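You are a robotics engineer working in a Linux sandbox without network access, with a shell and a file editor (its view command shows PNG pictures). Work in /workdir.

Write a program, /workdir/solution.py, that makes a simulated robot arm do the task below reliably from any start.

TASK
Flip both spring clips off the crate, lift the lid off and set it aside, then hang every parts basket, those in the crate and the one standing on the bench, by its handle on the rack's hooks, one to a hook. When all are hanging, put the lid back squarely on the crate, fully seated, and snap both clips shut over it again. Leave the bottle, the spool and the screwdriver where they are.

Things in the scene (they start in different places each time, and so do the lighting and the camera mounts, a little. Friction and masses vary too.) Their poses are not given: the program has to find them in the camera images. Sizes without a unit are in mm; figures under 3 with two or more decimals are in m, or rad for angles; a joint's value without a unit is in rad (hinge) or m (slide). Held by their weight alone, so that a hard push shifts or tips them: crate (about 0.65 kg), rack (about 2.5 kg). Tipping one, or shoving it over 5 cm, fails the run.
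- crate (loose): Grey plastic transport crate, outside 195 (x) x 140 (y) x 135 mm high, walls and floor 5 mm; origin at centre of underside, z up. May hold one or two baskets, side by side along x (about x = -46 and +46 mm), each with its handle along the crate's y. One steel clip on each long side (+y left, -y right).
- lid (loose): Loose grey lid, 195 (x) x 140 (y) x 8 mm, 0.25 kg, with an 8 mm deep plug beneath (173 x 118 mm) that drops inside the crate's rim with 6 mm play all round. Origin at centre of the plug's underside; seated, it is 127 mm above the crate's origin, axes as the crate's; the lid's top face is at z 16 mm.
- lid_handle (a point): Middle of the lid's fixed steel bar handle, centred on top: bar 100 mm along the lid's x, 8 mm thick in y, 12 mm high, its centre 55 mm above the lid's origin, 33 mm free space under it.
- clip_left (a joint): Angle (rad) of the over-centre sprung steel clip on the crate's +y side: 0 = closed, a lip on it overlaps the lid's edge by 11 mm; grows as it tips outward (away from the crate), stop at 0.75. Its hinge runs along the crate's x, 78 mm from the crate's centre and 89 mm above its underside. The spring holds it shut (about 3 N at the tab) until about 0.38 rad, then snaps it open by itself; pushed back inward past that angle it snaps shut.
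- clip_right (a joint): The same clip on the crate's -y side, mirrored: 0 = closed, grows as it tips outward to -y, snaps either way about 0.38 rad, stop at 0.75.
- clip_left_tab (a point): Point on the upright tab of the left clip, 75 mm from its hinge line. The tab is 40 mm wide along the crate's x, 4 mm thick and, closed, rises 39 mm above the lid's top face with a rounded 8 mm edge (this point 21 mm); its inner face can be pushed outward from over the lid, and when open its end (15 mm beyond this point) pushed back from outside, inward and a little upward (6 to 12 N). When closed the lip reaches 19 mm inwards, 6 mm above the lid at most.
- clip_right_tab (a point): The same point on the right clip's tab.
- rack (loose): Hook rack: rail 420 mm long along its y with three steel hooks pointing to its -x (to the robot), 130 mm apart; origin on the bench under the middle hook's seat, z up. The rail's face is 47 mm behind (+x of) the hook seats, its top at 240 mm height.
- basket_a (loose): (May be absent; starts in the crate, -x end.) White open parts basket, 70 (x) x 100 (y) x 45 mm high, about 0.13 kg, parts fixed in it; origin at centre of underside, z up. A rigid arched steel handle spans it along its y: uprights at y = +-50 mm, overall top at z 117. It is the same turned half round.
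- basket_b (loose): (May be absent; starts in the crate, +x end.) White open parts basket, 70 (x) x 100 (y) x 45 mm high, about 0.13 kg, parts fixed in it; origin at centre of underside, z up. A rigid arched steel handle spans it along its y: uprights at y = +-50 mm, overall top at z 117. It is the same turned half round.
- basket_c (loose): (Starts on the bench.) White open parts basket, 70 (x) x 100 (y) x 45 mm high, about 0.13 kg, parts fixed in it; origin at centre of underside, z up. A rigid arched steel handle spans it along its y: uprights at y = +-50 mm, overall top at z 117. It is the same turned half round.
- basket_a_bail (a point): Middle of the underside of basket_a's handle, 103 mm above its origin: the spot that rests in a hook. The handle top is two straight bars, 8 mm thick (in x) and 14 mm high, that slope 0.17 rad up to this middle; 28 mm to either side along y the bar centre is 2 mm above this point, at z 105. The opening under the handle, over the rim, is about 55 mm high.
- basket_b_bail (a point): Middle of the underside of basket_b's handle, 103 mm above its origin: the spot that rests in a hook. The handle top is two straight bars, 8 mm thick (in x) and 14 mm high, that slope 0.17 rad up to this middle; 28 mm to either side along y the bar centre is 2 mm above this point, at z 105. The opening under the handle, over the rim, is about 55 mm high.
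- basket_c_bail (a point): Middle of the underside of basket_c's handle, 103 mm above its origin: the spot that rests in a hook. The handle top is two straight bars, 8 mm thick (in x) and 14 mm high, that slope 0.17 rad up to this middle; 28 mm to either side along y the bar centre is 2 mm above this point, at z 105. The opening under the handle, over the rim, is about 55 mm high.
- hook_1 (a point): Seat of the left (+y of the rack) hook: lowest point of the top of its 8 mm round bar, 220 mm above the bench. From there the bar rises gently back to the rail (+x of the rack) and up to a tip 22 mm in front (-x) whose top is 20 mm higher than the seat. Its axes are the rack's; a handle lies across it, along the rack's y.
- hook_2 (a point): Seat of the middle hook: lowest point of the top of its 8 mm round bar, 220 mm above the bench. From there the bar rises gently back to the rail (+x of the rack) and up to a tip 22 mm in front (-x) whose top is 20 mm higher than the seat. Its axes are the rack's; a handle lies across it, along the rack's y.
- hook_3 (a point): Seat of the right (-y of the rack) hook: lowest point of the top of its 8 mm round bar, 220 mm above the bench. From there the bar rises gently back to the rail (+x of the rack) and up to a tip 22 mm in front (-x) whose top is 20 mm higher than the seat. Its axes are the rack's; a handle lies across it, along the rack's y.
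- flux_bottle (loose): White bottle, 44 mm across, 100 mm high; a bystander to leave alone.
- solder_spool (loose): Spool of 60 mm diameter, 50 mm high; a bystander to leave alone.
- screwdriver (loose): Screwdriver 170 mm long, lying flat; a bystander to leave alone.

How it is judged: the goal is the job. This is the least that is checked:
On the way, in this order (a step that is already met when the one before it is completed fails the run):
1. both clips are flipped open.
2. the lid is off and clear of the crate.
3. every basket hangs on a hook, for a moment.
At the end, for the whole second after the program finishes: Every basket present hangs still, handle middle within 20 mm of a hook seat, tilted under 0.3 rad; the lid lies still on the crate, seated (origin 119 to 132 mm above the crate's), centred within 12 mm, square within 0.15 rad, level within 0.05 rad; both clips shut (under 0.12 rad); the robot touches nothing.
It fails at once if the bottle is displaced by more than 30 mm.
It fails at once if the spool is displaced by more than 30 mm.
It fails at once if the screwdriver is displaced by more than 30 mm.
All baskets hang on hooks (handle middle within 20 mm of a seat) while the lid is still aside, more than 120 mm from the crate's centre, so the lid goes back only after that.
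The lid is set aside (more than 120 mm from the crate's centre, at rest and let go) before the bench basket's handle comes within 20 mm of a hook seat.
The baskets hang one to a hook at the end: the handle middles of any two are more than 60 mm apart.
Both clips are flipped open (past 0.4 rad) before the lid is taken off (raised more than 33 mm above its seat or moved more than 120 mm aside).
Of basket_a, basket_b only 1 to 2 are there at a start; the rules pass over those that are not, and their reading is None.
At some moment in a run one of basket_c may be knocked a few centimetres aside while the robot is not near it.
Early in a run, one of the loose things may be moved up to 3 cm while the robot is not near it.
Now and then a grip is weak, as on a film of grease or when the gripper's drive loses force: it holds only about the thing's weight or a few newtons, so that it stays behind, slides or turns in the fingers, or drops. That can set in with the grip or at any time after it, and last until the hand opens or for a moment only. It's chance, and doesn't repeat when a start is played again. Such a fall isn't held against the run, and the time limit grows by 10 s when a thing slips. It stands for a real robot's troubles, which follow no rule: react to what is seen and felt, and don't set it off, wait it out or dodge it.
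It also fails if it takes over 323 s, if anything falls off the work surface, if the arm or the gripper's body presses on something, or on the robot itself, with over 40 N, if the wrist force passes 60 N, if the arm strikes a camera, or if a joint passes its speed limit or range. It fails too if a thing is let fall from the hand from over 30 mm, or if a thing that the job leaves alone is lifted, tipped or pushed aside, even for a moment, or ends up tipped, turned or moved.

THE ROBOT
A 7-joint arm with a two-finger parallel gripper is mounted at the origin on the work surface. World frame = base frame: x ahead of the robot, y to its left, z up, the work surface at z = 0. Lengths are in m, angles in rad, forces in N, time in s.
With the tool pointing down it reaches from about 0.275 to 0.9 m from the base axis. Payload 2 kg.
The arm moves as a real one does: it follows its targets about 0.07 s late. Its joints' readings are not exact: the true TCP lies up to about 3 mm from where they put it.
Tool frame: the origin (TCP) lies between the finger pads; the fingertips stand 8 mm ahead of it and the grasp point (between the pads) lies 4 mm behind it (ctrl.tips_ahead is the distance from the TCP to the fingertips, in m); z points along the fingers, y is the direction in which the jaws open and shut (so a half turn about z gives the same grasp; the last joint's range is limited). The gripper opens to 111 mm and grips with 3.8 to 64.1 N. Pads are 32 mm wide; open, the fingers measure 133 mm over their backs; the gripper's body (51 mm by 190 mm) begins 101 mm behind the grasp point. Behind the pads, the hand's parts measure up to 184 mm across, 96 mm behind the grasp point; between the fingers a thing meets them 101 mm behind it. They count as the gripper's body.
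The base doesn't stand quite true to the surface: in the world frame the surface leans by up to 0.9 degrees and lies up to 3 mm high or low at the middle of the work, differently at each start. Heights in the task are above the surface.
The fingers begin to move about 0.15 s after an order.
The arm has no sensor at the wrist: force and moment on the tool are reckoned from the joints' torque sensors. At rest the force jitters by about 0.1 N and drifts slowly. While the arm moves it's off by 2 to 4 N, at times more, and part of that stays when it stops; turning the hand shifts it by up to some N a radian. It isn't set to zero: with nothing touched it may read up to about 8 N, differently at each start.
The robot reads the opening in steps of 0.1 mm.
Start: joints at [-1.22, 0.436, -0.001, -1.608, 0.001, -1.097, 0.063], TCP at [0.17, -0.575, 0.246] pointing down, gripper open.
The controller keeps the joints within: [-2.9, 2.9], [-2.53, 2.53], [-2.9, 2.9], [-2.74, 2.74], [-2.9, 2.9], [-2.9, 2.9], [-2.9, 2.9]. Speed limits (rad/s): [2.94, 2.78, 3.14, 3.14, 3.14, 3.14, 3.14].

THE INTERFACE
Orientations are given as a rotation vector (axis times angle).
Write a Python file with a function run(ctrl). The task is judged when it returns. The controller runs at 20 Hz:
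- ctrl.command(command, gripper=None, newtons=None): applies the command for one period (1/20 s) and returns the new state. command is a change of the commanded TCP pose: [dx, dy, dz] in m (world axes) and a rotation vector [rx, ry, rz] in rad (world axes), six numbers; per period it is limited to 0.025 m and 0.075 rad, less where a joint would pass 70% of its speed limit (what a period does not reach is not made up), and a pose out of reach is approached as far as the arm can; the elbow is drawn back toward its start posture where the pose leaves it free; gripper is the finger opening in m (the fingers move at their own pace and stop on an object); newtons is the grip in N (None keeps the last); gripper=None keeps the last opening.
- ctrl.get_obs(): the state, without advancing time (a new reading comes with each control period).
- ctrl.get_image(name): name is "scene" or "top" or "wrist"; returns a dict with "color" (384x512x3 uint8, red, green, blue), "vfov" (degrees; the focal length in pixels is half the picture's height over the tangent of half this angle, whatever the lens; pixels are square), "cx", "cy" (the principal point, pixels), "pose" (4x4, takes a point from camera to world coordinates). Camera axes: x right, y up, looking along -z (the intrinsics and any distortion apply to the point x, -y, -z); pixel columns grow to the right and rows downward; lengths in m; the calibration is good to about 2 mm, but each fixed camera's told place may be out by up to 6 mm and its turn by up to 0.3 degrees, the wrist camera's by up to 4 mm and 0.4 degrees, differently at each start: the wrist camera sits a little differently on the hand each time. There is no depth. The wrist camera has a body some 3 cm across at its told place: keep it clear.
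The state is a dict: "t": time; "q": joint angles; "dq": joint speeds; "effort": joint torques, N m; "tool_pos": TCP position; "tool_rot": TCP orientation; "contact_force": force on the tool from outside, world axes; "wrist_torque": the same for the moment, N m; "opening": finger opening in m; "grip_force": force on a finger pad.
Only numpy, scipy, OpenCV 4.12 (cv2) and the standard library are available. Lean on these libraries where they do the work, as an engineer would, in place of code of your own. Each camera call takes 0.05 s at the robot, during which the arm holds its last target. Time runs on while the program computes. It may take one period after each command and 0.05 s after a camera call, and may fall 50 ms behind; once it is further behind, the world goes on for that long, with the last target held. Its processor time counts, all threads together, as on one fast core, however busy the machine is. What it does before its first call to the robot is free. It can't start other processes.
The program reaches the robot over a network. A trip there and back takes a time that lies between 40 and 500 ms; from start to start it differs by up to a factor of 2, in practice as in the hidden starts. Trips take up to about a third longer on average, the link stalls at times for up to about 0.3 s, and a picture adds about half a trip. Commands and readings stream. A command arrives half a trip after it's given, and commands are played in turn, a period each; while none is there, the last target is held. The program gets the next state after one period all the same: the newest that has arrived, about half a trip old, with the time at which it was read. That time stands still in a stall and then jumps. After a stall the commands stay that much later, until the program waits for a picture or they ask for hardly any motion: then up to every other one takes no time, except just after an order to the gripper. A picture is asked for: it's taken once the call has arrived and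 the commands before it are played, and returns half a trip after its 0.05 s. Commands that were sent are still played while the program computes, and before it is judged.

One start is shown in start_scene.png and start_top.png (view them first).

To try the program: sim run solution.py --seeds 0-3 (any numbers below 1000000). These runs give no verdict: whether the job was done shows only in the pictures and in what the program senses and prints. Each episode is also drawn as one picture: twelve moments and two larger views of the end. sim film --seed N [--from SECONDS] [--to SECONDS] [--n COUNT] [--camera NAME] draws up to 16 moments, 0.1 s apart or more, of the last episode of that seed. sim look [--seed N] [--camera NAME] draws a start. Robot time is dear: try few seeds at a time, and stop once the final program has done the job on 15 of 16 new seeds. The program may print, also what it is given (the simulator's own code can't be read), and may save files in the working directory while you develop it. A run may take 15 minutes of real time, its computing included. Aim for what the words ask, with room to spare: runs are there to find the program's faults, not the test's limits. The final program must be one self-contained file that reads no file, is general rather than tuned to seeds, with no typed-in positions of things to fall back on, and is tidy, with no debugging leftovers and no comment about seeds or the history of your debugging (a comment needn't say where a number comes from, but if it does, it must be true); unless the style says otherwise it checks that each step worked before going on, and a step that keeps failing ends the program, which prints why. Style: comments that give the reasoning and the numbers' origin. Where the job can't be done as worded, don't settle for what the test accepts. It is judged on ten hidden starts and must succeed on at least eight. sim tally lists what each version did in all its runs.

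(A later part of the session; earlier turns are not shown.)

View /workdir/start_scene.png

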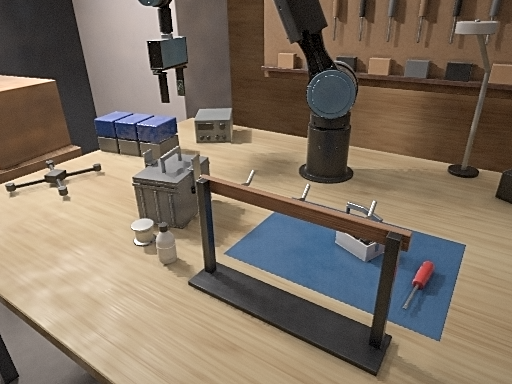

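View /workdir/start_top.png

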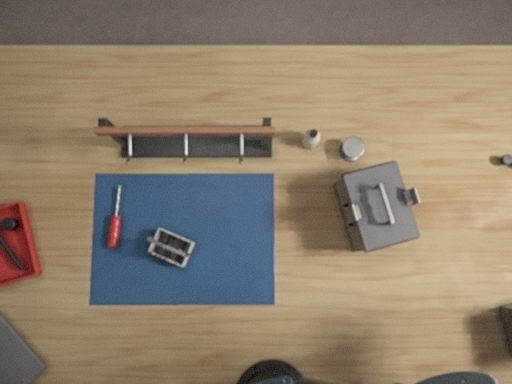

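```bash
cd /workdir; python3 - <<'E'
s=open('job.py').read()
s=s.replace("IS_BASKET, SURELY_BASKET = 0.9, 1.2\n","""# likeness() of an upright basket is 1.2 to 1.6; that of an empty place beside one up to 0.8.
IS_BASKET, SURELY_BASKET = 1.0, 1.2
""")
s=s.replace("pose, score = search(shape, guess, view, span, turn, others)","pose, _ = search(shape, guess, view, span, turn, others)")
s=s.replace('''        if new.max() < 0.15:
            raise Failure("a basket is not to be found")
''','''        if new.max() < 0.15:        # nothing new on the bench, so it can only be in the crate
            return level(self.crate)
''')
s=s.replace('''            raise Failure("a basket is not to be found")''','''            raise Failure("a basket is not to be found standing or lying flat")''')
s=s.replace('''        raise Failure(f"a basket cannot be hung''','''        raise Failure(f"a basket cannot be hung''')
s=s.replace("    def see_crate(self, with_lid, across=False, span=0.015):\n",'    def see_crate(self, with_lid, across=False, span=0.015):\n        """Bring self.crate up to date, with the camera along it or across it. Returns the view."""\n')
s=s.replace("self.see_crate(True, across, span=0.045)","self.see_crate(True, across, span=0.045)")
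s=s.replace('''        arm.move(self.clip_pose(side, 0.076 +''','''        # The tab's inner face is 76 mm out and hinged 89 mm up; take it to 0.52 rad, past the snap at 0.38.
        arm.move(self.clip_pose(side, 0.076 +''')
s=s.replace('''        def behind(angle, clear=0.0):
''','''        def behind(angle, clear=0.0):       # the end has a 4 mm radius, 89 mm from the hinge
''')
s=s.replace('''    def hang_basket(self, guess, hook):
''','''    def hang_basket(self, guess, hook):
        """Look, do what the basket's state calls for, and look again until it is seen to hang."""
''')
s=s.replace('''    def move_lid(self, goal, arrived):
''','''    def move_lid(self, goal, arrived):
        """Carry the lid to goal, from wherever it is or falls, until it is seen to have arrived."""
''')
s=s.replace("        self.set_clips(0.0)\n","        self.set_clips(0.0)\n        self.say(\"done\")\n")
s=s.replace('''            pose, seen = self.locate(crate_shape(self.clips, with_lid)''','''            pose, seen = self.locate(crate_shape(self.clips, with_lid)''')
s=s.replace("            if seen > (0.5 if attempt else 0.6):","            if seen > (0.5 if attempt else 0.6):        # grey on grey hides some edges; 0.7 to 0.9 is usual")
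s=s.replace("            if min(a, b, c) > 0.3:","            if min(a, b, c) > 0.3:      # true fits score 0.39 or more")
open('job.py','w').write(s)
s=open('arm.py').read()
s=s.replace('"""The thing in the hand is gone."""','"""The grip has not held; the thing has to be looked for and gripped afresh."""')
s=s.replace("        self.wait(2)\n","        self.wait(2)\n")
open('arm.py','w').write(s)
s=open('mod.py').read()
s=s.replace("otherwise read off wrist pictures","otherwise measured in wrist pictures")
open('mod.py','w').write(s)
open('head.txt','w').write('''"""Unclip the crate, set its lid aside, hang every basket on the rack, and close the crate again.

Each thing is modelled as a few boxes and rods. The top camera gives rough places; just before a
thing is touched, the wrist camera measures it by fitting the model's edges to the picture. The same
fit shows how a thing sits in the hand and whether a step has worked. A step that has not is tried
again from what is then seen, and one that keeps failing ends the program with the reason.

Poses are 4x4 matrices; lengths are in m unless a comment or the factor MM says mm.
"""
''')
E
python3 build.py; python3 -m pyflakes solution.py 2>&1 | head; awk 'length>120' solution.py; wc -l solution.py; cat solution.py | sed -n '1,470p'
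```

```bash
cd /workdir; sed -n '470,$p' solution.py
```

```text
                self.lid = flat(*self.arm.last_held[:2, 3], self.crate[2, 3] + over_crate * SEAT[2, 3], yaw_of(self.lid))
1110 solution.py
"""Unclip the crate, set its lid aside, hang every basket on the rack, and close the crate again.

Each thing is modelled as a few boxes and rods. The top camera gives rough places; just before a
thing is touched, the wrist camera measures it by fitting the model's edges to the picture. The same
fit shows how a thing sits in the hand and whether a step has worked. A step that has not is tried
again from what is then seen, and one that keeps failing ends the program with the reason.

Poses are 4x4 matrices; lengths are in m unless a comment or the factor MM says mm.
"""
import itertools

import cv2
import numpy as np
from scipy.optimize import least_squares
from scipy.spatial.transform import Rotation

MM = 1e-3


# ------------------------------------------------------------------ geometry

def frame(xyz=(0, 0, 0), rotvec=(0, 0, 0)):
    T = np.eye(4)
    T[:3, :3] = cv2.Rodrigues(np.array(rotvec, float))[0]
    T[:3, 3] = xyz
    return T


def flat(x, y, z, yaw):
    return frame((x, y, z), (0, 0, yaw))


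def apply(T, points):
    return np.asarray(points, float) @ T[:3, :3].T + T[:3, 3]


inv = np.linalg.inv


def yaw_of(T):
    return np.arctan2(T[1, 0], T[0, 0])


def tilt_of(T):
    return np.arccos(np.clip(T[2, 2], -1, 1))


def wrap(angle, period=2 * np.pi):
    return (angle + period / 2) % period - period / 2


def rotvec_of(R):
    return Rotation.from_matrix(R[:3, :3]).as_rotvec()


def box(x, y, z, place=np.eye(4)):
    """A box from its (low, high) limits in mm, as (frame, half sizes)."""
    limits = np.sort(np.array([x, y, z], float), axis=1) * MM
    return place @ frame(limits.mean(1)), (limits[:, 1] - limits[:, 0]) / 2


def hidden(points, eye, boxes):
    """Which points have a box between them and the eye (slab test)."""
    out = np.zeros(len(points), bool)
    for T, half in boxes:
        start = (points - T[:3, 3]) @ T[:3, :3]
        ray = (eye - T[:3, 3]) @ T[:3, :3] - start + 1e-12
        half = half - 0.2 * MM          # so that a box does not hide its own near edges
        a, b = (-half - start) / ray, (half - start) / ray
        enter, leave = np.minimum(a, b).max(1), np.maximum(a, b).min(1)
        out |= (enter < leave) & (leave > 0) & (enter < 1)
    return out


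class Shape:
    """Boxes and round rods, with points sampled along their edges.

    `white` holds points on any narrow top face that is lighter than what lies to either side.
    """

    def __init__(self, boxes, rods=(), step=4 * MM, white=None):
        self.boxes, self.white = list(boxes), white
        points, along, radii = [], [], []
        for T, half in self.boxes:
            for k in range(3):
                i, j = (k + 1) % 3, (k + 2) % 3
                n = max(1, round(2 * half[k] / step))
                for si, sj in itertools.product((-1, 1), repeat=2):
                    p = np.zeros((n, 3))
                    p[:, k] = ((np.arange(n) + 0.5) / n * 2 - 1) * half[k]
                    p[:, i], p[:, j] = si * half[i], sj * half[j]
                    # A true edge has material in one or three of the quadrants around it;
                    # two or four mean a seam between boxes.
                    filled = sum(self._inside(apply(T, p) + 0.3 * MM * (a * T[:3, i] + b * T[:3, j]))
                                 for a, b in itertools.product((-1, 1), repeat=2))
                    p = apply(T, p[filled % 2 == 1])
                    points += list(p)
                    along += [T[:3, k]] * len(p)
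                    radii += [0.0] * len(p)
        for a, b, radius in rods:
            a, b = np.array(a) * MM, np.array(b) * MM
            length = np.linalg.norm(b - a)
            n = max(1, round(2 * length / step))
            for side in (-1, 1):
                points += [a + (b - a) * (i + 0.5) / n for i in range(n)]
                along += [(b - a) / length] * n
                radii += [side * radius * MM] * n
        self.points, self.along, self.radii = np.array(points), np.array(along), np.array(radii)

    def _inside(self, points):
        return np.any([(np.abs((points - T[:3, 3]) @ T[:3, :3]) < half).all(1)
                       for T, half in self.boxes], axis=0).astype(int)

    def at(self, pose):
        return [(pose @ T, half) for T, half in self.boxes]

    def edges(self, pose, view, others=()):
        """Visible edge points and their directions, in the shape's own frame."""
        eye = apply(inv(pose), view.pose[:3, 3])
        side = np.cross(self.along, eye - self.points)
        side /= np.linalg.norm(side, axis=1, keepdims=True) + 1e-12
        points = self.points + side * self.radii[:, None]      # a rod shows its outline
        keep = view.sees(apply(pose, points), self.at(pose) + list(others))
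        return points[keep], self.along[keep]

    def whiteness(self, pose, view, others=(), shifts=np.zeros((1, 3))):
        """For each shift, how well the white faces fall on light lines of the picture, 0 to 1."""
        if self.white is not None and tilt_of(pose) < 0.8:
            points = apply(pose, self.white)
            points = points[view.sees(points, self.at(pose) + list(others))]
            if len(points) > 8:
                px = view.project(points[:, None] + shifts).astype(np.float32)
                return cv2.remap(view.ridge, px, None, cv2.INTER_LINEAR).mean(0)
        return np.zeros(len(shifts))


# -------------------------------------------------------------------- vision

class View:
    """One picture with its camera."""

    def __init__(self, image, correction=np.eye(4), tool=None, hand=()):
        self.rgb = image["color"]
        self.image = image
        self.pose = self.start = image["pose"] @ correction
        self.tool, self.hand = tool, list(hand)
        self.focal = self.rgb.shape[0] / 2 / np.tan(np.radians(image["vfov"]) / 2)
        self.centre = np.array([image["cx"], image["cy"]])
        # On a log scale an edge is as strong in shadow as in full light.
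        self.log = np.log(cv2.GaussianBlur(self.rgb.astype(np.float32), (0, 0), 0.8) + 25)
        self.gx = cv2.Sobel(self.log, cv2.CV_32F, 1, 0, scale=1 / 8)
        self.gy = cv2.Sobel(self.log, cv2.CV_32F, 0, 1, scale=1 / 8)
        # White lines up to 10 pixels wide: white is bright even in its darkest colour channel.
        ridge = cv2.morphologyEx(self.log.min(2), cv2.MORPH_TOPHAT, np.ones((11, 11), np.uint8))
        self.ridge = ridge / (ridge + 0.3)

    def project(self, points, pose=None):
        pose = self.pose if pose is None else pose
        c = (points - pose[:3, 3]) @ pose[:3, :3]
        return self.centre + self.focal * c[..., :2] * (1, -1) / np.maximum(-c[..., 2:], 1e-3)

    def sees(self, points, boxes):
        px = self.project(points)
        keep = ((px > 4) & (px < np.array(self.rgb.shape[1::-1]) - 5)).all(-1)
        keep[keep] = ~hidden(points[keep], self.pose[:3, 3], boxes + self.hand)
        return keep

    def normals(self, points, along):
        px = self.project(points)
        t = self.project(points + MM * along) - px
        t /= np.linalg.norm(t, axis=1, keepdims=True) + 1e-9
        return px, t[:, ::-1] * (1, -1)

    def strength(self, px, normal):
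        """Contrast at px (n, m, 2) of edges with the given normals (n, 2)."""
        px = px.astype(np.float32)
        gx, gy = (cv2.remap(g, px, None, cv2.INTER_LINEAR) for g in (self.gx, self.gy))
        nx, ny = normal.astype(np.float32).T[:, :, None, None]
        across, lengthwise = gx * nx + gy * ny, gy * nx - gx * ny
        return np.sqrt(np.maximum((across ** 2 - 2 * lengthwise ** 2).mean(-1), 0))

    def match(self, points, along, reach):
        """For each model point, the best picture edge within reach pixels across it."""
        px, normal = self.normals(points, along)
        offsets = np.arange(-np.ceil(reach) - 1, np.ceil(reach) + 1.1, 0.5)
        s = self.strength(px[:, None] + offsets[:, None] * normal[:, None], normal)
        mid = s[:, 1:-1]
        peak = (mid >= s[:, :-2]) & (mid > s[:, 2:]) & (mid > FAINT)
        merit = peak * mid / (mid + CLEAR) * np.exp(-0.5 * (offsets[1:-1] / reach * 1.5) ** 2)
        k, i = merit.argmax(1) + 1, np.arange(len(px))
        found = peak.any(1)
        a, b, c = s[i, k - 1], s[i, k], s[i, k + 1]
        shift = offsets[k] + found * 0.25 * (a - c) / np.minimum(a - 2 * b + c, -1e-9)
        return px + shift[:, None] * normal, normal, found * b / (b + CLEAR), shift


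FAINT = 0.012       # log contrast per pixel below which an edge is noise
CLEAR = 0.04        # and at which it gets half of the full weight


def scan(shape, pose, view, about, shifts, angles, others=()):
    """Turn a shape about the z axis of the frame `about` and slide it in that frame's xy plane.
    Returns the best (pose, score) for each angle, the best of all first."""
    shifts = np.array(list(shifts)) @ about[:3, :2].T
    found = [(pose, 0.0)]
    for angle in angles:
        T = about @ frame(rotvec=(0, 0, angle)) @ inv(about) @ pose
        points, along = shape.edges(T, view, others)
        if len(points) < 15:
            continue
        pick = np.linspace(0, len(points) - 1, min(len(points), 160)).astype(int)
        points, along = apply(T, points[pick]), along[pick] @ T[:3, :3].T
        s = view.strength(view.project(points[:, None] + shifts), view.normals(points, along)[1])
        score = (s / (s + CLEAR)).mean(0) + shape.whiteness(T, view, others, shifts)
        found.append((frame(shifts[score.argmax()]) @ T, float(score.max())))
    return sorted(found, key=lambda f: -f[1])


def sweep(shape, pose, view, span, turn, others=(), grain=2.0):
    """A scan over the bench, within span and turn of pose, in steps of grain pixels."""
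    points = apply(pose, shape.points)
    middle = (points.min(0) + points.max(0)) / 2
    step = grain * np.linalg.norm(view.pose[:3, 3] - pose[:3, 3]) / view.focal
    line = step * np.arange(-np.ceil(span / step), np.ceil(span / step) + 1)
    turns = int(np.ceil(turn * np.abs(points - middle)[:, :2].max() / step))
    return scan(shape, pose, view, frame(middle), itertools.product(line, line),
                np.linspace(-turn, turn, 2 * turns + 1), others)


def search(*args, **options):
    return sweep(*args, **options)[0]


def support(shape, pose, view, others=()):
    """The share of the shape's visible edges that the picture shows where they belong."""
    points, along = shape.edges(pose, view, others)
    if len(points) < 10:
        return 0.0
    _, _, weight, shift = view.match(apply(pose, points), along @ pose[:3, :3].T, 1.5)
    return float(np.mean((weight > 0) & (np.abs(shift) < 1.2)))


def likeness(shape, pose, view, others=()):
    return support(shape, pose, view, others) + shape.whiteness(pose, view, others)[0]


def fit(shape, pose, views, spread, others=(), about=None, reaches=(5, 3, 2, 1.5), fingers=None):
    """Refine a pose so that the shape's edges fall on those in the views.

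    spread holds the prior's standard deviations (three shifts, three turns, in the frame `about`).
    Given the fingers' shape, whose place is known, a correction to the camera's pose is returned too.
    """
    about = frame(pose[:3, 3]) if about is None else about
    local = inv(about) @ pose
    sigma = np.r_[spread, [2.5 * MM] * 3 + [0.004] * 3 if fingers else []]
    x = np.zeros(len(sigma))

    def unpack(x):
        d = x * sigma
        return about @ frame(d[:3], d[3:6]) @ local, frame(d[6:9], d[9:]) if len(d) > 6 else None

    def pair(view, T, points, along, reach):
        target, normal, weight, shift = view.match(apply(T, points), along @ T[:3, :3].T, reach)
        weight = weight / (1 + (2.5 * shift / reach) ** 2)      # far matches are often wrong ones
        return view, points, target, normal * np.sqrt(weight)[:, None]

    for reach in reaches:
        T, mount = unpack(x)
        pairs = []
        for view in views:
            if fingers:
                view.pose = view.start @ mount
                pairs.append(pair(view, view.tool, fingers.points, fingers.along, reach) + (view.tool,))
            points, along = shape.edges(T, view, others)
            if len(points):
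                pairs.append(pair(view, T, points, along, reach) + (None,))

        def residuals(x):
            T, mount = unpack(x)
            errors = [((view.project(apply(T if known is None else known, points),
                                     view.start @ mount if fingers else view.pose) - target) * normal).sum(1)
                      for view, points, target, normal, known in pairs]
            # Neighbouring points err together, so each counts as if good to 2 pixels only.
            return np.concatenate([e / 2 for e in errors] + [x])

        x = least_squares(residuals, x, method="lm", max_nfev=4 * len(x) + 8).x
    T, mount = unpack(x)
    return T if mount is None else (T, mount)


# -------------------------------------------------------------------- models
# Sizes in mm, from the task where it gives them, otherwise measured in wrist pictures.

SEAT = frame((0, 0, 127 * MM))      # the seated lid in the crate's frame
CLIP_OPEN = 0.75
HOOK_SEATS = [np.array([0, y, 220]) * MM for y in (130, 0, -130)]
BAIL = np.array([0, 0, 103]) * MM


def tray(x, y, height, wall):
    return [box((-x, x), (-y, y), (0, wall))] + [
        b for s in (-1, 1) for b in (box((s * (x - wall), s * x), (-y, y), (0, height)),
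                                     box((-x, x), (s * (y - wall), s * y), (0, height)))]


def lid_boxes(place=np.eye(4)):
    return [box((-97.5, 97.5), (-70, 70), (8, 16), place), box((-50, 50), (-4, 4), (49, 61), place),
            box((-50, -42), (-4, 4), (16, 55), place), box((42, 50), (-4, 4), (16, 55), place)]


def hinge(side, angle):
    """A clip's frame in the crate's: y outward, z up the tab."""
    return flat(0, side * 78 * MM, 89 * MM, (1 - side) * np.pi / 2) @ frame(rotvec=(-angle, 0, 0))


def clip_parts(side, angle):
    T = hinge(side, angle)
    ends = [apply(T, np.array([x, 0, 89]) * MM) / MM for x in (-20, 20)]
    return [box((-20, 20), (-2, 2), (0, 89), T), box((-20, 20), (-19, 0), (55, 58), T)], [(*ends, 4)]


def crate_shape(clip_angles, with_lid):
    boxes = tray(97.5, 70, 135, 5) + [box((s * 97.5, s * 103), (-70, 70), (119, 127)) for s in (-1, 1)]
    rods = []
    for side, angle in zip((1, -1), clip_angles):
        b, r = clip_parts(side, angle)
        boxes, rods = boxes + b, rods + r
    return Shape(boxes + (lid_boxes(SEAT) if with_lid else []), rods)


def basket_shape():
    boxes = tray(35, 50, 45, 3)
    for s in (-1, 1):
        boxes += [box((-4, 4), (0, s * 52), (-7, 7), frame((0, 0, 110 * MM), (-s * 0.17, 0, 0))),
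                  box((-4, 4), (s * 47.5, s * 52), (45, 100))]
    rim = [p for s in (-1, 1) for u in np.linspace(-1, 1, 15)
           for p in ((s * 33.5, u * 48.5, 45), (u * 33.5, s * 48.5, 45))]
    return Shape(boxes, step=3 * MM, white=np.array(rim) * MM)


def rack_shape():
    boxes = [box((47, 63), (-210, 210), (210, 240)), box((38, 131), (-211, 211), (0, 5)),
             box((63, 83), (180, 200), (5, 240)), box((63, 83), (-200, -180), (5, 240))]
    rods = [((x0, y, z0), (x1, y, z1), 4) for y in (130, 0, -130)
            for x0, z0, x1, z1 in ((-22, 236, 0, 216), (0, 216, 47, 228))]
    return Shape(boxes, rods, step=6 * MM)


def hand_boxes(tool, opening):
    """The fingers and the gripper's body, a little oversize, to mask what they hide."""
    y = opening / MM / 2
    return [box((-25, 25), (-100, 100), (-150, -103), tool)] + [
        box((-17, 17), (s * (y - 1), s * (y + 14)), (-103, 10), tool) for s in (-1, 1)]


def open_fingers():
    """The lines of the wide-open fingers that stand out against whatever is behind them."""
    lines = [((15.5, 60, 8), (15.5, 65, 8)), ((15.5, 64.8, 8), (15.5, 67.1, -80)),
             ((13, 55.4, 5), (-13, 55.4, 5)), ((-13.6, 55.4, 5), (-13.6, 55.4, -25))]
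    return Shape([], [(*np.multiply(line, (1, s, 1)), 0) for line in lines for s in (-1, 1)])


FINGERS = open_fingers()
LID = Shape(lid_boxes())
BASKET = basket_shape()
RACK = rack_shape()


# ----------------------------------------------------------- overhead survey

CELL = 4 * MM       # maps of the bench: rows along x, columns along y, out to the arm's reach
GRID = np.stack(np.meshgrid(np.arange(0.1, 0.9, CELL), np.arange(-0.7, 0.7, CELL), indexing="ij"), -1)
RADIUS, BEARING = np.linalg.norm(GRID, axis=-1), np.arctan2(GRID[..., 1], GRID[..., 0])


def rectangle(length, width, yaw):
    """A map-sized kernel: ones inside a turned rectangle."""
    n = int(np.hypot(length, width) / 2 / CELL) + 1
    x, y = np.mgrid[-n:n + 1, -n:n + 1] * CELL
    c, s = np.cos(yaw), np.sin(yaw)
    return ((np.abs(c * x + s * y) <= length / 2) & (np.abs(c * y - s * x) <= width / 2)).astype(np.float32)


def share(mask, length, width, yaw):
    """How much of a rectangle centred on each cell the mask covers."""
    kernel = rectangle(length, width, yaw)
    return cv2.filter2D(mask, -1, kernel / kernel.sum(), borderType=cv2.BORDER_CONSTANT)


class Survey:
    """Colour masks of the top picture. Colours are taken relative to the bench, which fills
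    most of the picture, so neither shadows nor the colour of the light matter."""

    def __init__(self, view):
        self.view = view
        log = np.log(cv2.GaussianBlur(view.rgb.astype(np.float32), (0, 0), 1) + 5)
        warm, red = log[..., 0] - log[..., 2], log[..., 0] - log[..., 1]
        warm, red = warm - np.median(warm), red - np.median(red)
        self.grey = (warm < -0.17) & (warm > -0.7)
        self.dark = self.grey & (log[..., 1] < np.median(log[..., 1]) - 0.3)
        self.bare = (np.abs(warm) < 0.17) & (np.abs(red) < 0.12)

    def map(self, mask, z):
        px = self.view.project(np.dstack([GRID, np.full(RADIUS.shape, z)])).astype(np.float32)
        return cv2.remap(mask.astype(np.float32), px, None, cv2.INTER_LINEAR)

    def find(self, shape, mask, z, size, ahead=0.0, allowed=True, others=(), tries=3):
        """The pose of a shape whose face of the given size, z high and `ahead` of its origin,
        shows in the mask. Colour proposes a few places and the shape's edges decide."""
        cells = self.map(mask, z)
        yaws = np.arange(-np.pi / 2, np.pi / 2, 0.02 / max(size))
        scores = np.array([share(cells, *size, yaw) - 0.7 * share(cells, *np.add(size, 0.04), yaw)
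                           for yaw in yaws])
        scores *= (RADIUS > 0.25) & (RADIUS < 0.85) & allowed
        found = []
        for _ in range(tries):
            k, i, j = np.unravel_index(scores.argmax(), scores.shape)
            guess = flat(*GRID[i, j], 0, yaws[k]) @ frame((-ahead, 0, 0))
            found.append(search(shape, guess, self.view, 0.02, 0.02 / max(size), others, grain=1))
            scores[:, np.linalg.norm(GRID - GRID[i, j], axis=-1) < 0.05] = 0
        return max(found, key=lambda f: f[1])

    def covered(self, boxes):
        """A mask of the pixels on or right beside the boxes."""
        mask = np.zeros(self.grey.shape, np.uint8)
        corners = np.array(list(itertools.product((-1, 1), repeat=3)))
        for T, half in boxes:
            px = self.view.project(apply(T, corners * (half + 0.008)))
            cv2.fillConvexPoly(mask, cv2.convexHull(px.round().astype(np.int32)), 1)
        return mask > 0

    def free_place(self, size, yaw, cost):
        """The cheapest spot within easy reach where a rectangle meets nothing but bare bench."""
        free = (share(self.map(self.bare, 0), *size, yaw) > 0.998) & (RADIUS > 0.36) & (RADIUS < 0.75)
        if not free.any():
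            return None
        return GRID[np.unravel_index(np.where(free, cost, np.inf).argmin(), free.shape)]


def distance_map(pose):
    return np.linalg.norm(GRID - pose[:2, 3], axis=-1)


# -------------------------------------------------------------------- motion

RATE = 20
GRIP, SOFT_GRIP = 50, 10        # N
WIDE = 0.111        # fingers fully open


class Failure(Exception):
    """A step that cannot be made to work; ends the program."""


class Slipped(Exception):
    """The grip has not held; the thing has to be looked for and gripped afresh."""


def down(xyz, yaw):
    """The tool pointing down, its x axis (the camera's side) along yaw."""
    return frame(xyz, (0, 0, yaw)) @ frame(rotvec=(np.pi, 0, 0))


def bearing(pose):
    return np.arctan2(pose[1, 3], pose[0, 3])


def raised(T, height):
    return frame((0, 0, height)) @ T
```

```text


class Arm:
    def __init__(self, ctrl):
        self.ctrl = ctrl
        self.mount = np.eye(4)      # correction to the wrist camera's told pose
        self.holding = False
        self.state = ctrl.get_obs()
        self.pose = self.last_held = self.measured()

    def measured(self):
        return frame(self.state["tool_pos"], self.state["tool_rot"])

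    def wait(self, periods):
        for _ in range(periods):
            self.state = self.ctrl.command(np.zeros(6))

    def step(self, goal):
        turn = rotvec_of(goal @ inv(self.pose))
        self.state = self.ctrl.command(np.r_[goal[:3, 3] - self.pose[:3, 3], turn])
        self.pose = goal

    def check_hold(self):
        """Every handle is 8 mm thick, so the opening tells whether one is still between the pads."""
        if abs(self.state["opening"] - 8 * MM) < 4 * MM:
            self.last_held = self.measured()
        elif self.holding and self.state["opening"] < 4 * MM:
            self.holding = False
            raise Slipped

    def follow(self, path, seconds):
        """Run along path(0..1) with a minimum-jerk profile, which leaves the arm without a shake."""
        n = max(2, int(np.ceil(seconds * RATE)))
        for u in np.arange(1, n + 1) / n:
            self.step(path(u ** 3 * (10 - 15 * u + 6 * u * u)))
            self.check_hold()

    def move(self, goal, speed=0.18):
        """A straight move at the given mean speed; the peak is 1.875 times as much."""
        start = self.pose
        shift = goal[:3, 3] - start[:3, 3]
        # The last joint stands at about the arm's bearing less the tool's yaw and cannot pass half
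        # a turn, so the tool spins the way that joint can go, which is not always the shorter one.
        twist = wrap(yaw_of(goal) - bearing(goal)) - wrap(yaw_of(start) - bearing(start))
        spin = twist + bearing(goal) - bearing(start)
        tilt = rotvec_of(flat(0, 0, 0, -spin) @ goal @ inv(start))
        distance = np.linalg.norm(shift)
        if distance < 0.2 * MM and abs(spin) + np.linalg.norm(tilt) < 0.002:
            return
        # The controller drops motion beyond 2.2 rad/s at a joint and 1.5 rad/s at the tool. Tilting
        # can nearly straighten the wrist, where a little turn takes much joint motion. The square
        # root holds the acceleration to 0.6 m/s^2.
        seconds = max(distance / speed, np.sqrt(distance / 0.1),
                      abs(spin) / 0.7, abs(twist) / 0.9, np.linalg.norm(tilt) / 0.2)
        attitude = frame(-start[:3, 3]) @ start
        self.follow(lambda s: flat(*(start[:3, 3] + s * shift), s * spin) @ frame(rotvec=s * tilt) @ attitude, seconds)

    def settle(self):
        """Come to rest and take a wrist picture. It is taken only once all commands are played,
        so the pose read after it is safe to continue from, whatever the network's delay."""
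        self.wait(6)
        image = self.ctrl.get_image("wrist")
        self.state = self.ctrl.get_obs()
        self.pose = self.measured()
        self.check_hold()
        return image

    def reach(self, goal, speed=0.18, within=1.5 * MM):
        """Move, and make up for any motion the controller dropped. Returns the last picture."""
        for _ in range(3):
            self.move(goal, speed)
            image = self.settle()
            miss = inv(goal) @ self.pose
            if np.linalg.norm(miss[:3, 3]) < within and np.linalg.norm(rotvec_of(miss)) < 8 * within:
                break
        if np.linalg.norm(miss[:3, 3]) > 0.01:
            raise Failure(f"the arm cannot reach {goal[:3, 3].round(3)}")
        return image

    def rise(self, z, speed=0.18):
        self.move(raised(self.pose, max(0.0, z - self.pose[2, 3])), speed)

    def view(self, image=None):
        image = self.settle() if image is None else image
        return View(image, self.mount, self.pose, hand_boxes(self.pose, self.state["opening"]))

    def fingers(self, opening, newtons=None, wait=True):
        """Order an opening and wait until the fingers are there or have stopped on something."""
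        start, history = self.state["opening"], {}
        self.state = self.ctrl.command(np.zeros(6), gripper=opening, newtons=newtons)
        for _ in range(3 * RATE * wait):
            now = history[self.state["t"]] = self.state["opening"]      # by time: a stall repeats a reading
            last = list(history.values())[-5:]
            if abs(now - opening) < MM or (len(last) == 5 and np.ptp(last) < 0.25 * MM and abs(now - start) > 2 * MM):
                break
            self.wait(1)

    def lower_to_touch(self, depth):
        """Creep down by at most depth until the load bears on something.

        The arm is stiff (over 10 N per mm) and the force is known late, so the grip is eased
        first: the handle then slides in the pads before the force can grow.
        """
        start, forces = self.pose, []
        self.fingers(0, SOFT_GRIP, wait=False)
        for d in np.arange(0, depth, 0.4 * MM):
            self.step(raised(start, -d))
            forces.append(self.state["contact_force"][2])
            if forces[-1] - np.median(forces) > 4:      # the reading strays by about 1 N at this pace
                break
        self.wait(2)


# ------------------------------------------------------------------- the job

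TRIES = 5
SAFE_Z = 0.29       # TCP height at which the fingertips clear the rack, the tallest thing, by 40 mm
FINGER = 10 * MM    # thickness of a finger near its tip
TIPS = 8 * MM       # fingertips ahead of the TCP

# likeness() of an upright basket is 1.2 to 1.6; that of an empty place beside one up to 0.8.
IS_BASKET, SURELY_BASKET = 1.0, 1.2

# Priors for fit(): the bench leans by up to 0.016 rad; a thing that hangs or fell may lie anyhow.
STANDING = [0.01, 0.01, 0.004, 0.008, 0.008, 0.05]
LOOSE = [0.01, 0.01, 0.01, 0.1, 0.1, 0.1]

# Grasps: the tool in the thing's frame. Both put the bar about 30 mm up from the fingertips, so
# that it can slide a good way before it falls. A basket is held 30 mm beside its bail: the 32 mm
# pads then miss the 8 mm hook by 10 mm, and the bail is on the camera's side.
LID_GRASP = down((0, 0, 36 * MM), 0)
BASKET_GRASP = down((0, -30 * MM, 82 * MM), np.pi / 2)
MIDDLE_GRASP = down((0, 0, 98 * MM), np.pi / 2)      # just for shifting a basket on the bench
LID_OPENING, BASKET_OPENING = 0.05, 0.036       # the latter fits between handle and crate wall or rail

# Corners of the gripper's body and of the wrist camera, in the tool frame.
HAND_CORNERS = np.array([*itertools.product((-26, 26), (-95, 95), (-105, -180)),
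                         *itertools.product((90,), (-36, 4), (-168, -208))]) * MM


def facing(pose, yaw):
    """Of the two poses of a thing that is the same turned half round, the one nearer to yaw."""
    return pose if abs(wrap(yaw_of(pose) - yaw)) < np.pi / 2 else pose @ flat(0, 0, 0, np.pi)


def handy(basket):
    """The basket's pose, of the two, whose grasp suits the last joint. That joint stands at about
    the arm's bearing less the tool's yaw, which this keeps between -2.6 and 0.6 rad."""
    return facing(basket, bearing(basket) + 1.0 - np.pi / 2)


def level(pose):
    return flat(*pose[:3, 3], yaw_of(pose))


def upright(pose):
    return tilt_of(pose) < 0.8


def gap(a, b):
    return np.linalg.norm(a[:2, 3] - b[:2, 3])


def turned(pose, pivot, rotvec):
    return frame(pivot, rotvec) @ frame(-np.asarray(pivot)) @ pose


class Job:
    def __init__(self, ctrl):
        self.ctrl, self.arm = ctrl, Arm(ctrl)
        self.clips = [0.0, 0.0]         # left, right
        self.home, self.filled = self.arm.pose, []
        self.top = self.crate = self.rack = self.lid = self.bench_basket = None

    def say(self, text):
        print(f"{self.arm.state['t']:6.1f} s  {text}")

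    # -- looking

    def look(self, pose, yaw, z=SAFE_Z):
        """A wrist picture from above pose, which then shows between and above the open fingers."""
        arm = self.arm
        goal = down((*pose[:2, 3], z), yaw) @ frame((-0.02, 0, 0))
        travels = gap(goal, arm.pose) > 0.04
        arm.rise(SAFE_Z if travels else min(z, SAFE_Z))
        arm.fingers(WIDE, wait=False)
        if travels and z < SAFE_Z:
            arm.move(raised(goal, SAFE_Z - z))
        arm.move(goal)
        arm.fingers(WIDE)
        return arm.view()

    def locate(self, shape, guess, view, span, turn, others=(), spread=STANDING):
        """The pose that fits best near a guess, and the share of its edges that are really there."""
        pose, _ = search(shape, guess, view, span, turn, others)
        pose = fit(shape, pose, [view], spread, others)
        seen = support(shape, pose, view, others)
        return pose, seen

    def crate_boxes(self):
        return crate_shape(self.clips, False).at(self.crate)

    def survey(self):
        """Rough places of everything, from the top camera while the arm is still out of its way."""
        for _ in range(TRIES):
            self.top = top = Survey(View(self.ctrl.get_image("top")))
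            self.crate, a = top.find(crate_shape(self.clips, True), top.grey, 0.143, (0.195, 0.14))
            self.rack, b = top.find(RACK, top.dark, 0.005, (0.07, 0.42), ahead=0.075)
            self.bench_basket, c = top.find(BASKET, top.grey, 0.045, (0.07, 0.1),
                                            allowed=distance_map(self.crate) > 0.15, tries=5)
            if min(a, b, c) > 0.3:      # true fits score 0.39 or more
                return
        raise Failure("the top camera does not find the crate, the rack and the bench basket")

    def see_crate(self, with_lid, across=False, span=0.015):
        """Bring self.crate up to date, with the camera along it or across it. Returns the view."""
        for attempt in range(TRIES):
            view = self.look(self.crate, yaw_of(self.crate) + across * np.pi / 2, SAFE_Z + 0.02 * attempt)
            pose, seen = self.locate(crate_shape(self.clips, with_lid), level(self.crate), view,
                                     0.05 if attempt else span, 0.3 if attempt else 3 * span)
            if seen > (0.5 if attempt else 0.6):        # grey on grey hides some edges; 0.7 to 0.9 is usual
                self.crate = pose
                return view
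        raise Failure("the wrist camera does not find the crate")

    def calibrate(self):
        """Find how the camera really sits on the hand: roughly from where the fingers show, then
        finely from the fingers and the crate in two pictures a quarter turn apart."""
        shape, line = crate_shape(self.clips, True), np.arange(-7, 7.1, 0.5) * MM
        for _ in range(TRIES):
            views, places = [], []
            for across in (True, False):
                views.append(self.see_crate(True, across, span=0.045))
                places.append(self.crate[:3, 3])
            tries = []
            for view, depth in itertools.product(views, (-3 * MM, 0, 3 * MM)):
                bare = View(view.image, frame((0, 0, depth)))
                tool, score = scan(FINGERS, view.tool, bare, bare.pose, itertools.product(line, line), [0])[0]
                tries.append((score, inv(view.image["pose"]) @ view.tool @ inv(tool) @ bare.pose))
            rough = max(tries, key=lambda t: t[0])[1]
            views = [View(v.image, rough, v.tool, v.hand) for v in views]
            self.crate, fine = fit(shape, flat(*np.mean(places, 0), yaw_of(self.crate)), views, STANDING,
                                   reaches=(5, 4, 3, 3, 2, 1.5), fingers=FINGERS)
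            self.arm.mount = rough @ fine
            agree = min(support(FINGERS, v.tool, View(v.image, self.arm.mount)) for v in views)
            if agree > 0.7 and support(shape, self.crate, views[1]) > 0.55:
                return
        raise Failure("the wrist camera cannot be calibrated")

    # -- clips

    def clip_pose(self, side, y, z):
        """The tool with its fingertips z high and y out from the crate's middle toward a clip."""
        return down(apply(self.crate, (0, side * y, z + TIPS)), yaw_of(self.crate))

    def open_clip(self, side):
        """Push the tab outward with the shut fingers, from between it and the lid's handle."""
        arm = self.arm
        z = 0.163       # the lip swings up to 152 mm, the tab's end is at 173 mm when it snaps
        arm.move(self.clip_pose(side, 0.045, 0.21))
        arm.fingers(0)
        arm.reach(self.clip_pose(side, 0.045, z))
        # The tab's inner face is 76 mm out and hinged 89 mm up; take it to 0.52 rad, past the snap at 0.38.
        arm.move(self.clip_pose(side, 0.076 + (z - 0.089) * np.tan(0.52) - FINGER, z), speed=0.035)
        arm.rise(self.crate[2, 3] + 0.22)

    def close_clip(self, side):
        """Push the tab's rounded end along its own arc, so that it does not rub and jam on the finger."""
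        arm = self.arm

        def behind(angle, clear=0.0):       # the end has a 4 mm radius, 89 mm from the hinge
            return self.clip_pose(side, 0.078 + 0.089 * np.sin(angle) + 0.004 + FINGER + clear,
                                  0.089 + 0.089 * np.cos(angle) - 0.012)

        arm.move(raised(behind(CLIP_OPEN, 0.012), 0.07))
        arm.fingers(0)
        arm.reach(behind(CLIP_OPEN, 0.012))
        arm.move(behind(CLIP_OPEN), speed=0.03)
        arm.follow(lambda s: behind(CLIP_OPEN + s * (0.2 - CLIP_OPEN)), 2.0)
        arm.rise(self.crate[2, 3] + 0.22)

    def clip_angle(self, side, view):
        """A clip rests at one of its two ends; see which of them the picture shows."""
        body = Shape(tray(97.5, 70, 135, 5)).at(self.crate)
        scores = {angle: search(Shape(*clip_parts(side, angle), step=2 * MM), self.crate, view, 4 * MM, 0, body, 1)[1]
                  for angle in (0.0, CLIP_OPEN)}
        return max(scores, key=scores.get)

    def set_clips(self, angle):
        for _ in range(TRIES):
            for side, now in zip((1, -1), self.clips):
                if now != angle:
                    self.arm.fingers(0, GRIP, wait=False)
                    (self.open_clip if angle else self.close_clip)(side)
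            self.clips = [angle, angle]
            view = self.see_crate(with_lid=True)
            self.clips = [self.clip_angle(side, view) for side in (1, -1)]
            if self.clips == [angle, angle]:
                return self.say("clips open" if angle else "clips shut")
        raise Failure("a clip will not " + ("open" if angle else "shut"))

    # -- gripping

    def grip(self, goal, opening, newtons=GRIP):
        arm = self.arm
        arm.fingers(opening, wait=False)
        arm.reach(goal @ frame((0, 0, -0.06)))
        arm.fingers(opening)
        arm.move(goal, speed=0.07)
        arm.wait(3)
        arm.fingers(0, newtons)
        arm.holding, arm.last_held = True, goal

    def pick(self, shape, pose, grasp, opening):
        """Grip a handle and lift it a little. If it does not come along squarely, put it back."""
        self.grip(pose @ grasp, opening)
        self.arm.move(raised(pose @ grasp, 0.015), speed=0.03)
< truncated lines 318-355 >
...), key=lambda f: f[1])
            if best[1] > 0.78:
                break
        return best[0] if best[1] > 0.66 else None      # chance fits reach 0.6, true ones 0.7 to 0.9

    # -- lid

    def see_lid(self):
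        """Bring self.lid up to date, also when the lid has fallen somewhere near it."""
        walls = self.crate_boxes()
        view = self.look(self.lid, yaw_of(self.lid), self.lid[2, 3] + 0.17)
        pose, seen = self.locate(LID, level(self.lid), view, 0.04, 0.1, walls, LOOSE)
        if seen < 0.7:
            view = self.look(self.lid, yaw_of(self.lid), 0.34)
            # Flat on the bench, flat on the crate, or with one edge up on an open clip.
            lies = [(0, 0), (0.13, 0), (0.145, 0.2), (0.145, -0.2)]
            rests = [(flat(*self.lid[:2, 3], self.crate[2, 3] + z, yaw_of(self.lid)) @ frame(rotvec=(tilt, 0, 0)), 0.4)
                     for z, tilt in lies]
            pose = self.find_fallen(LID, rests, view, 0.11, walls)
            if pose is None:
                raise Failure("the lid is not to be found lying flat with its handle up")
        self.lid = facing(pose, yaw_of(self.crate))

    def carry_lid(self, goal):
        arm = self.arm
        self.pick(LID, self.lid if tilt_of(self.lid) > 0.05 else level(self.lid), LID_GRASP, LID_OPENING)
        z = self.crate[2, 3] + 0.185 + LID_GRASP[2, 3]      # the open clips stand 158 mm high
        arm.rise(z, speed=0.1)
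        above = goal @ LID_GRASP
        above[2, 3] = z
        arm.move(above, speed=0.14)
        arm.move(raised(goal, 0.045) @ LID_GRASP, speed=0.12)
        # Stop with the plug clear of the rim and feel for the rest of the way.
        arm.reach(raised(goal, 0.014) @ inv(self.in_hand(LID, LID_GRASP)), speed=0.06, within=MM)
        arm.lower_to_touch(0.024)

    def move_lid(self, goal, arrived):
        """Carry the lid to goal, from wherever it is or falls, until it is seen to have arrived."""
        for _ in range(TRIES):
            try:
                self.carry_lid(goal)
                self.lid = goal
            except Slipped:
                self.say("the lid slipped")
                over_crate = gap(self.arm.last_held, self.crate) < 0.08
                self.lid = flat(*self.arm.last_held[:2, 3], self.crate[2, 3] + over_crate * SEAT[2, 3], yaw_of(self.lid))
            self.release(LID_OPENING)
            self.see_lid()
            if arrived():
                return
        raise Failure("the lid cannot be put in its place")

    def remove_lid(self):
        # Bare bench 30 mm all round the lid: near the crate but clear of its open clips, and
        # away from the rack, so that no basket is carried over it.
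        yaw, reach = yaw_of(self.crate), distance_map(self.crate)
        spot = self.top.free_place((0.255, 0.2), yaw, reach - 0.5 * distance_map(self.rack) + 10 * (reach < 0.255))
        if spot is None:
            raise Failure("there is no free place for the lid")
        self.lid, goal = self.crate @ SEAT, flat(*spot, self.crate[2, 3], yaw)
        self.move_lid(goal, lambda: gap(self.lid, goal) < 0.025 and tilt_of(self.lid) < 0.1)
        self.say("lid set aside")

    def replace_lid(self):
        if self.crate_baskets(self.see_crate(with_lid=False)):
            raise Failure("a basket is still in the crate")
        self.see_lid()

        def seated():       # a plug that rides on the rim is over 6 mm off, or turned
            error = inv(self.crate @ SEAT) @ self.lid
            return np.abs(error[:3, 3]).max() < 5 * MM and np.linalg.norm(rotvec_of(error)) < 0.045

        self.move_lid(level(self.crate @ SEAT), seated)
        self.say("lid seated")

    # -- baskets

    def crate_baskets(self, view):
        walls = self.crate_boxes()
        poses = [self.locate(BASKET, level(self.crate @ frame((x, 0, 5 * MM))), view, 0.018, 0.2, walls)[0]
                 for x in (-0.046, 0.046)]
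        return [pose for pose in poses if likeness(BASKET, pose, view, walls) > IS_BASKET]

    def on_hook(self, hook, x=0.0, z=0.0):
        """The pose of a basket whose bail is x behind and z above a hook's seat."""
        return flat(*(apply(self.rack, HOOK_SEATS[hook] + (x, 0, z)) - BAIL), yaw_of(self.rack))

    def see_rack(self):
        """With the whole rail across the picture, its length gives the hooks' height."""
        for attempt in range(TRIES):
            view = self.look(self.rack @ frame((-0.03, 0, 0)), yaw_of(self.rack), 0.42 + 0.015 * attempt)
            pose, seen = self.locate(RACK, level(self.rack), view, 0.05, 0.12)
            if seen > 0.5:
                self.rack = pose
                return view
        raise Failure("the wrist camera does not find the rack")

    def hangs(self, hook, view):
        rack = RACK.at(self.rack)
        pose, _ = self.locate(BASKET, self.on_hook(hook), view, 0.02, 0.25, rack, LOOSE)
        off = np.linalg.norm(apply(pose, BAIL) - apply(self.rack, HOOK_SEATS[hook]))
        return likeness(BASKET, pose, view, rack) > IS_BASKET and off < 0.018 and tilt_of(pose) < 0.25

    def see_basket(self, guess):
        """A basket near a guess, which a knock or a fall may have put out of date."""
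        guess, others = handy(level(guess)), self.crate_boxes() + RACK.at(self.rack)
        in_crate = gap(guess, self.crate) < 0.08
        guess[2, 3] = self.crate[2, 3] + 5 * MM if in_crate else self.rack[2, 3]
        view = self.look(guess, yaw_of(guess) + np.pi / 2)
        for span, turn in ((0.025, 0.2) if in_crate else (0.06, 0.5)), (0.08, np.pi / 2):
            pose, _ = self.locate(BASKET, guess, view, span, turn, others)
            if likeness(BASKET, pose, view, others) > SURELY_BASKET:
                return handy(pose)

        def rests(place):       # upright, on a long side, on a short side
            return [(place, np.pi / 2), (place @ frame((-0.04, 0, 0.035), (0, np.pi / 2, 0)), np.pi),
                    (place @ frame((0, 0.04, 0.051), (np.pi / 2, 0, 0)), np.pi)]

        pose = self.find_fallen(BASKET, rests(guess), view, 0.05, others)
        if pose is None:
            guess = self.stray()
            pose = self.find_fallen(BASKET, rests(guess), self.look(guess, bearing(guess) + 1.0), 0.05, others)
        if pose is None:
            raise Failure("a basket is not to be found standing or lying flat")
        return handy(pose) if upright(pose) else pose

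    def stray(self):
        """Draw the arm back to its start and find what is new on the bench in the top picture."""
        self.arm.rise(SAFE_Z)
        self.arm.move(down((*self.home[:2, 3], SAFE_Z + 0.04), bearing(self.home) + 1.0))
        now = Survey(View(self.ctrl.get_image("top")))
        before = cv2.dilate(self.top.grey.astype(np.uint8), np.ones((5, 5), np.uint8)) > 0
        before &= ~now.covered(BASKET.at(self.bench_basket))
        known = self.crate_boxes() + LID.at(self.lid) + RACK.at(self.rack)
        known += [b for hook in self.filled for b in BASKET.at(self.on_hook(hook))]
        new = share(now.map(now.grey & ~before & ~now.covered(known), 0.045), 0.08, 0.08, 0)
        new *= (RADIUS > 0.28) & (np.abs(wrap(BEARING - bearing(self.home))) > 0.65)      # not the arm itself
        if new.max() < 0.15:        # nothing new on the bench, so it can only be in the crate
            return level(self.crate)
        return flat(*GRID[np.unravel_index(new.argmax(), new.shape)], self.rack[2, 3], 0)

    def overlap(self, tool):
        """How far the hand reaches into the rack's space, which begins at the hanging baskets' fronts."""
        x, y, _ = apply(inv(self.rack) @ tool, HAND_CORNERS).T
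        return x.max() + 0.04 if np.abs(y).min() < 0.23 else -1.0

    def height_of(self, basket):
        """The height of a basket's lowest point over the bench."""
        return apply(basket, BASKET.points)[:, 2].min() - self.rack[2, 3]

    def lying_grasp(self, pose):
        """The tool on the handle of a basket that lies on its side, and the turn about the vertical
        that lines the basket up with the rail."""
        if abs(pose[2, 1]) > abs(pose[2, 0]):       # on a short side: grip the upper upright
            point, jaws = (0, np.sign(pose[2, 1]) * 0.036, 0.08), pose[:3, 0]
        else:                                       # on a long side: one finger through the handle
            point, jaws = (np.sign(pose[2, 0]) * -0.007, 0, 0.108), pose[:3, 2]
        swing = wrap(yaw_of(self.rack) + np.pi / 2 - np.arctan2(pose[1, 2], pose[0, 2]), np.pi)
        centre = bearing(pose) - swing / 2          # keeps the last joint in range before and after
        yaw = centre + wrap(np.arctan2(jaws[1], jaws[0]) + np.pi / 2 - centre, np.pi)
        goal = down(apply(pose, point), yaw)
        body = np.linspace(HAND_CORNERS[[0, 4]], HAND_CORNERS[[2, 6]], 9).reshape(-1, 3)
        if (np.abs(apply(inv(self.crate) @ goal, body)) < (0.115, 0.155, 0.17)).all(1).any():
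            raise Failure("a basket has fallen over where the crate leaves the hand no room")
        return goal, swing

    def stand_up(self, pose):
        """Carry a lying basket to the clear space before the rack, tilt it by 1 rad, well past its
        balance at 0.7 rad or less, and put it down to settle upright. The hand tilts along the
        rail, which keeps it off the rack and its wrist bent."""
        arm = self.arm
        goal, swing = self.lying_grasp(pose)
        arm.move(raised(goal, SAFE_Z - goal[2, 3]))
        self.grip(goal, BASKET_OPENING)
        held = inv(goal) @ pose
        arm.rise(goal[2, 3] + 0.17, speed=0.1)
        spot = np.r_[self.on_hook(1, -0.18)[:2, 3], arm.pose[2, 3]]
        arm.move(down(spot, yaw_of(goal) + swing), speed=0.1)
        arm.move(turned(arm.pose, spot, np.cross((arm.pose @ held)[:3, 2], (0, 0, 1))))
        arm.reach(raised(arm.pose, 0.012 - self.height_of(arm.pose @ held)), speed=0.08, within=3 * MM)
        arm.lower_to_touch(0.022)

    def pull_from_rack(self, grasp):
        """Fetch a basket from so near the hooks that the hand, upright at grasp, would strike them.
        The hand leans away and grips lightly, so that the handle can turn in the pads."""
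        arm, back = self.arm, -self.rack[:3, 0]
        for lean in np.arange(0.2, 0.8, 0.05):
            goal = turned(grasp, grasp[:3, 3] + (0, 0, 0.007), -lean * self.rack[:3, 1])
            if self.overlap(goal) < 0:
                break
        else:
            raise Failure("a basket lies too far under the rack")
        away = frame((self.overlap(grasp) + 0.04) * back) @ grasp
        arm.move(raised(away, SAFE_Z - away[2, 3]))
        arm.reach(goal @ frame((0, 0, -0.15)), speed=0.08, within=5 * MM)
        self.grip(goal, BASKET_OPENING, 5)
        arm.move(raised(goal, 0.015), speed=0.03)
        arm.move(raised(away, 0.015), speed=0.06)
        arm.lower_to_touch(0.02)

    def hang(self, pose, hook):
        arm = self.arm
        self.pick(BASKET, pose if tilt_of(pose) > 0.1 else level(pose), BASKET_GRASP, BASKET_OPENING)
        # With the bail 38 mm over the seat, the handle clears the hook's tip by 18 mm and the rim
        # passes 12 mm under the hook; more is left above because a slipping basket only sinks.
        lead = 0.038
        # The grip is checked once more well in front of the rack, where the basket can be put down
        # and gripped afresh; never before the left hook, so as to stay in the middle of the bench.
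        stop = self.on_hook(max(hook, 1), -0.16, lead) @ BASKET_GRASP
        over_clips = 0.037 * (gap(pose, self.crate) < 0.25)     # the underside 34 mm over an open clip
        arm.rise(stop[2, 3] + over_clips, speed=0.12)
        arm.move(raised(stop, over_clips), speed=0.15)
        arm.move(stop)
        held = self.in_hand(BASKET, BASKET_GRASP)
        if not self.firm(held, BASKET_GRASP, 0.015, 0.2):
            arm.move(raised(arm.pose, 0.015 - self.height_of(arm.pose @ held)), speed=0.12)
            arm.lower_to_touch(0.03)
            raise Slipped

        def bail_at(x, z):      # the upright tool that puts the bail there, however the basket sits in it
            basket = self.on_hook(hook, x, z)
            return frame(apply(basket, BAIL) - apply(basket @ BASKET_GRASP @ held, BAIL)) @ basket @ BASKET_GRASP

        if hook == 0:
            arm.move(bail_at(-0.06, lead), speed=0.15)
        arm.move(bail_at(0, lead), speed=0.1)
        arm.move(bail_at(0, 0.012), speed=0.05)
        arm.wait(4)
        arm.lower_to_touch(0.012)

    def hang_basket(self, guess, hook):
        """Look, do what the basket's state calls for, and look again until it is seen to hang."""
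        for _ in range(TRIES + 2):
            pose = self.see_basket(guess)
            try:
                if self.overlap(pose @ BASKET_GRASP if upright(pose) else self.lying_grasp(pose)[0]) > 0:
                    self.say("a basket is too near the rack")
                    self.pull_from_rack(pose @ MIDDLE_GRASP if upright(pose) else self.lying_grasp(pose)[0])
                elif upright(pose):
                    self.hang(pose, hook)
                else:
                    self.say("a basket has fallen over")
                    self.stand_up(pose)
            except Slipped:
                self.say("the basket slipped")
            hand = self.arm.last_held
            guess = flat(*apply(hand, (0.03, 0, 0)), np.arctan2(hand[1, 1], hand[0, 1]))
            self.release(BASKET_OPENING)
            if gap(guess, self.on_hook(hook)) < 0.12:
                if self.hangs(hook, self.look(self.on_hook(hook), yaw_of(self.rack) + np.pi / 2, 0.32)):
                    self.filled.append(hook)
                    return self.say(f"basket on hook {hook + 1}")
        raise Failure(f"a basket cannot be hung on hook {hook + 1}")

    def hang_baskets(self):
        baskets = self.crate_baskets(self.see_crate(with_lid=False, across=True))
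        if not baskets:
            raise Failure("no basket is to be seen in the crate")
        # The bench basket goes first, so that nothing is carried over it. The hooks are filled
        # toward the crate, so no basket passes one that already hangs.
        baskets.insert(0, self.bench_basket)
        hooks = range(3 - len(baskets), 3)
        self.see_rack()
        for basket, hook in zip(baskets, hooks):
            self.hang_basket(basket, hook)
        view = self.see_rack()
        for hook in [hook for hook in hooks if not self.hangs(hook, view)]:
            self.say(f"the basket has come off hook {hook + 1}")
            self.filled.remove(hook)
            self.hang_basket(self.on_hook(hook), hook)

    def run(self):
        self.survey()
        self.calibrate()
        self.set_clips(CLIP_OPEN)
        self.remove_lid()
        self.hang_baskets()
        self.replace_lid()
        self.set_clips(0.0)
        self.say("done")


def run(ctrl):
    try:
        Job(ctrl).run()
    except Failure as failure:
        print("Stopped:", failure)
```

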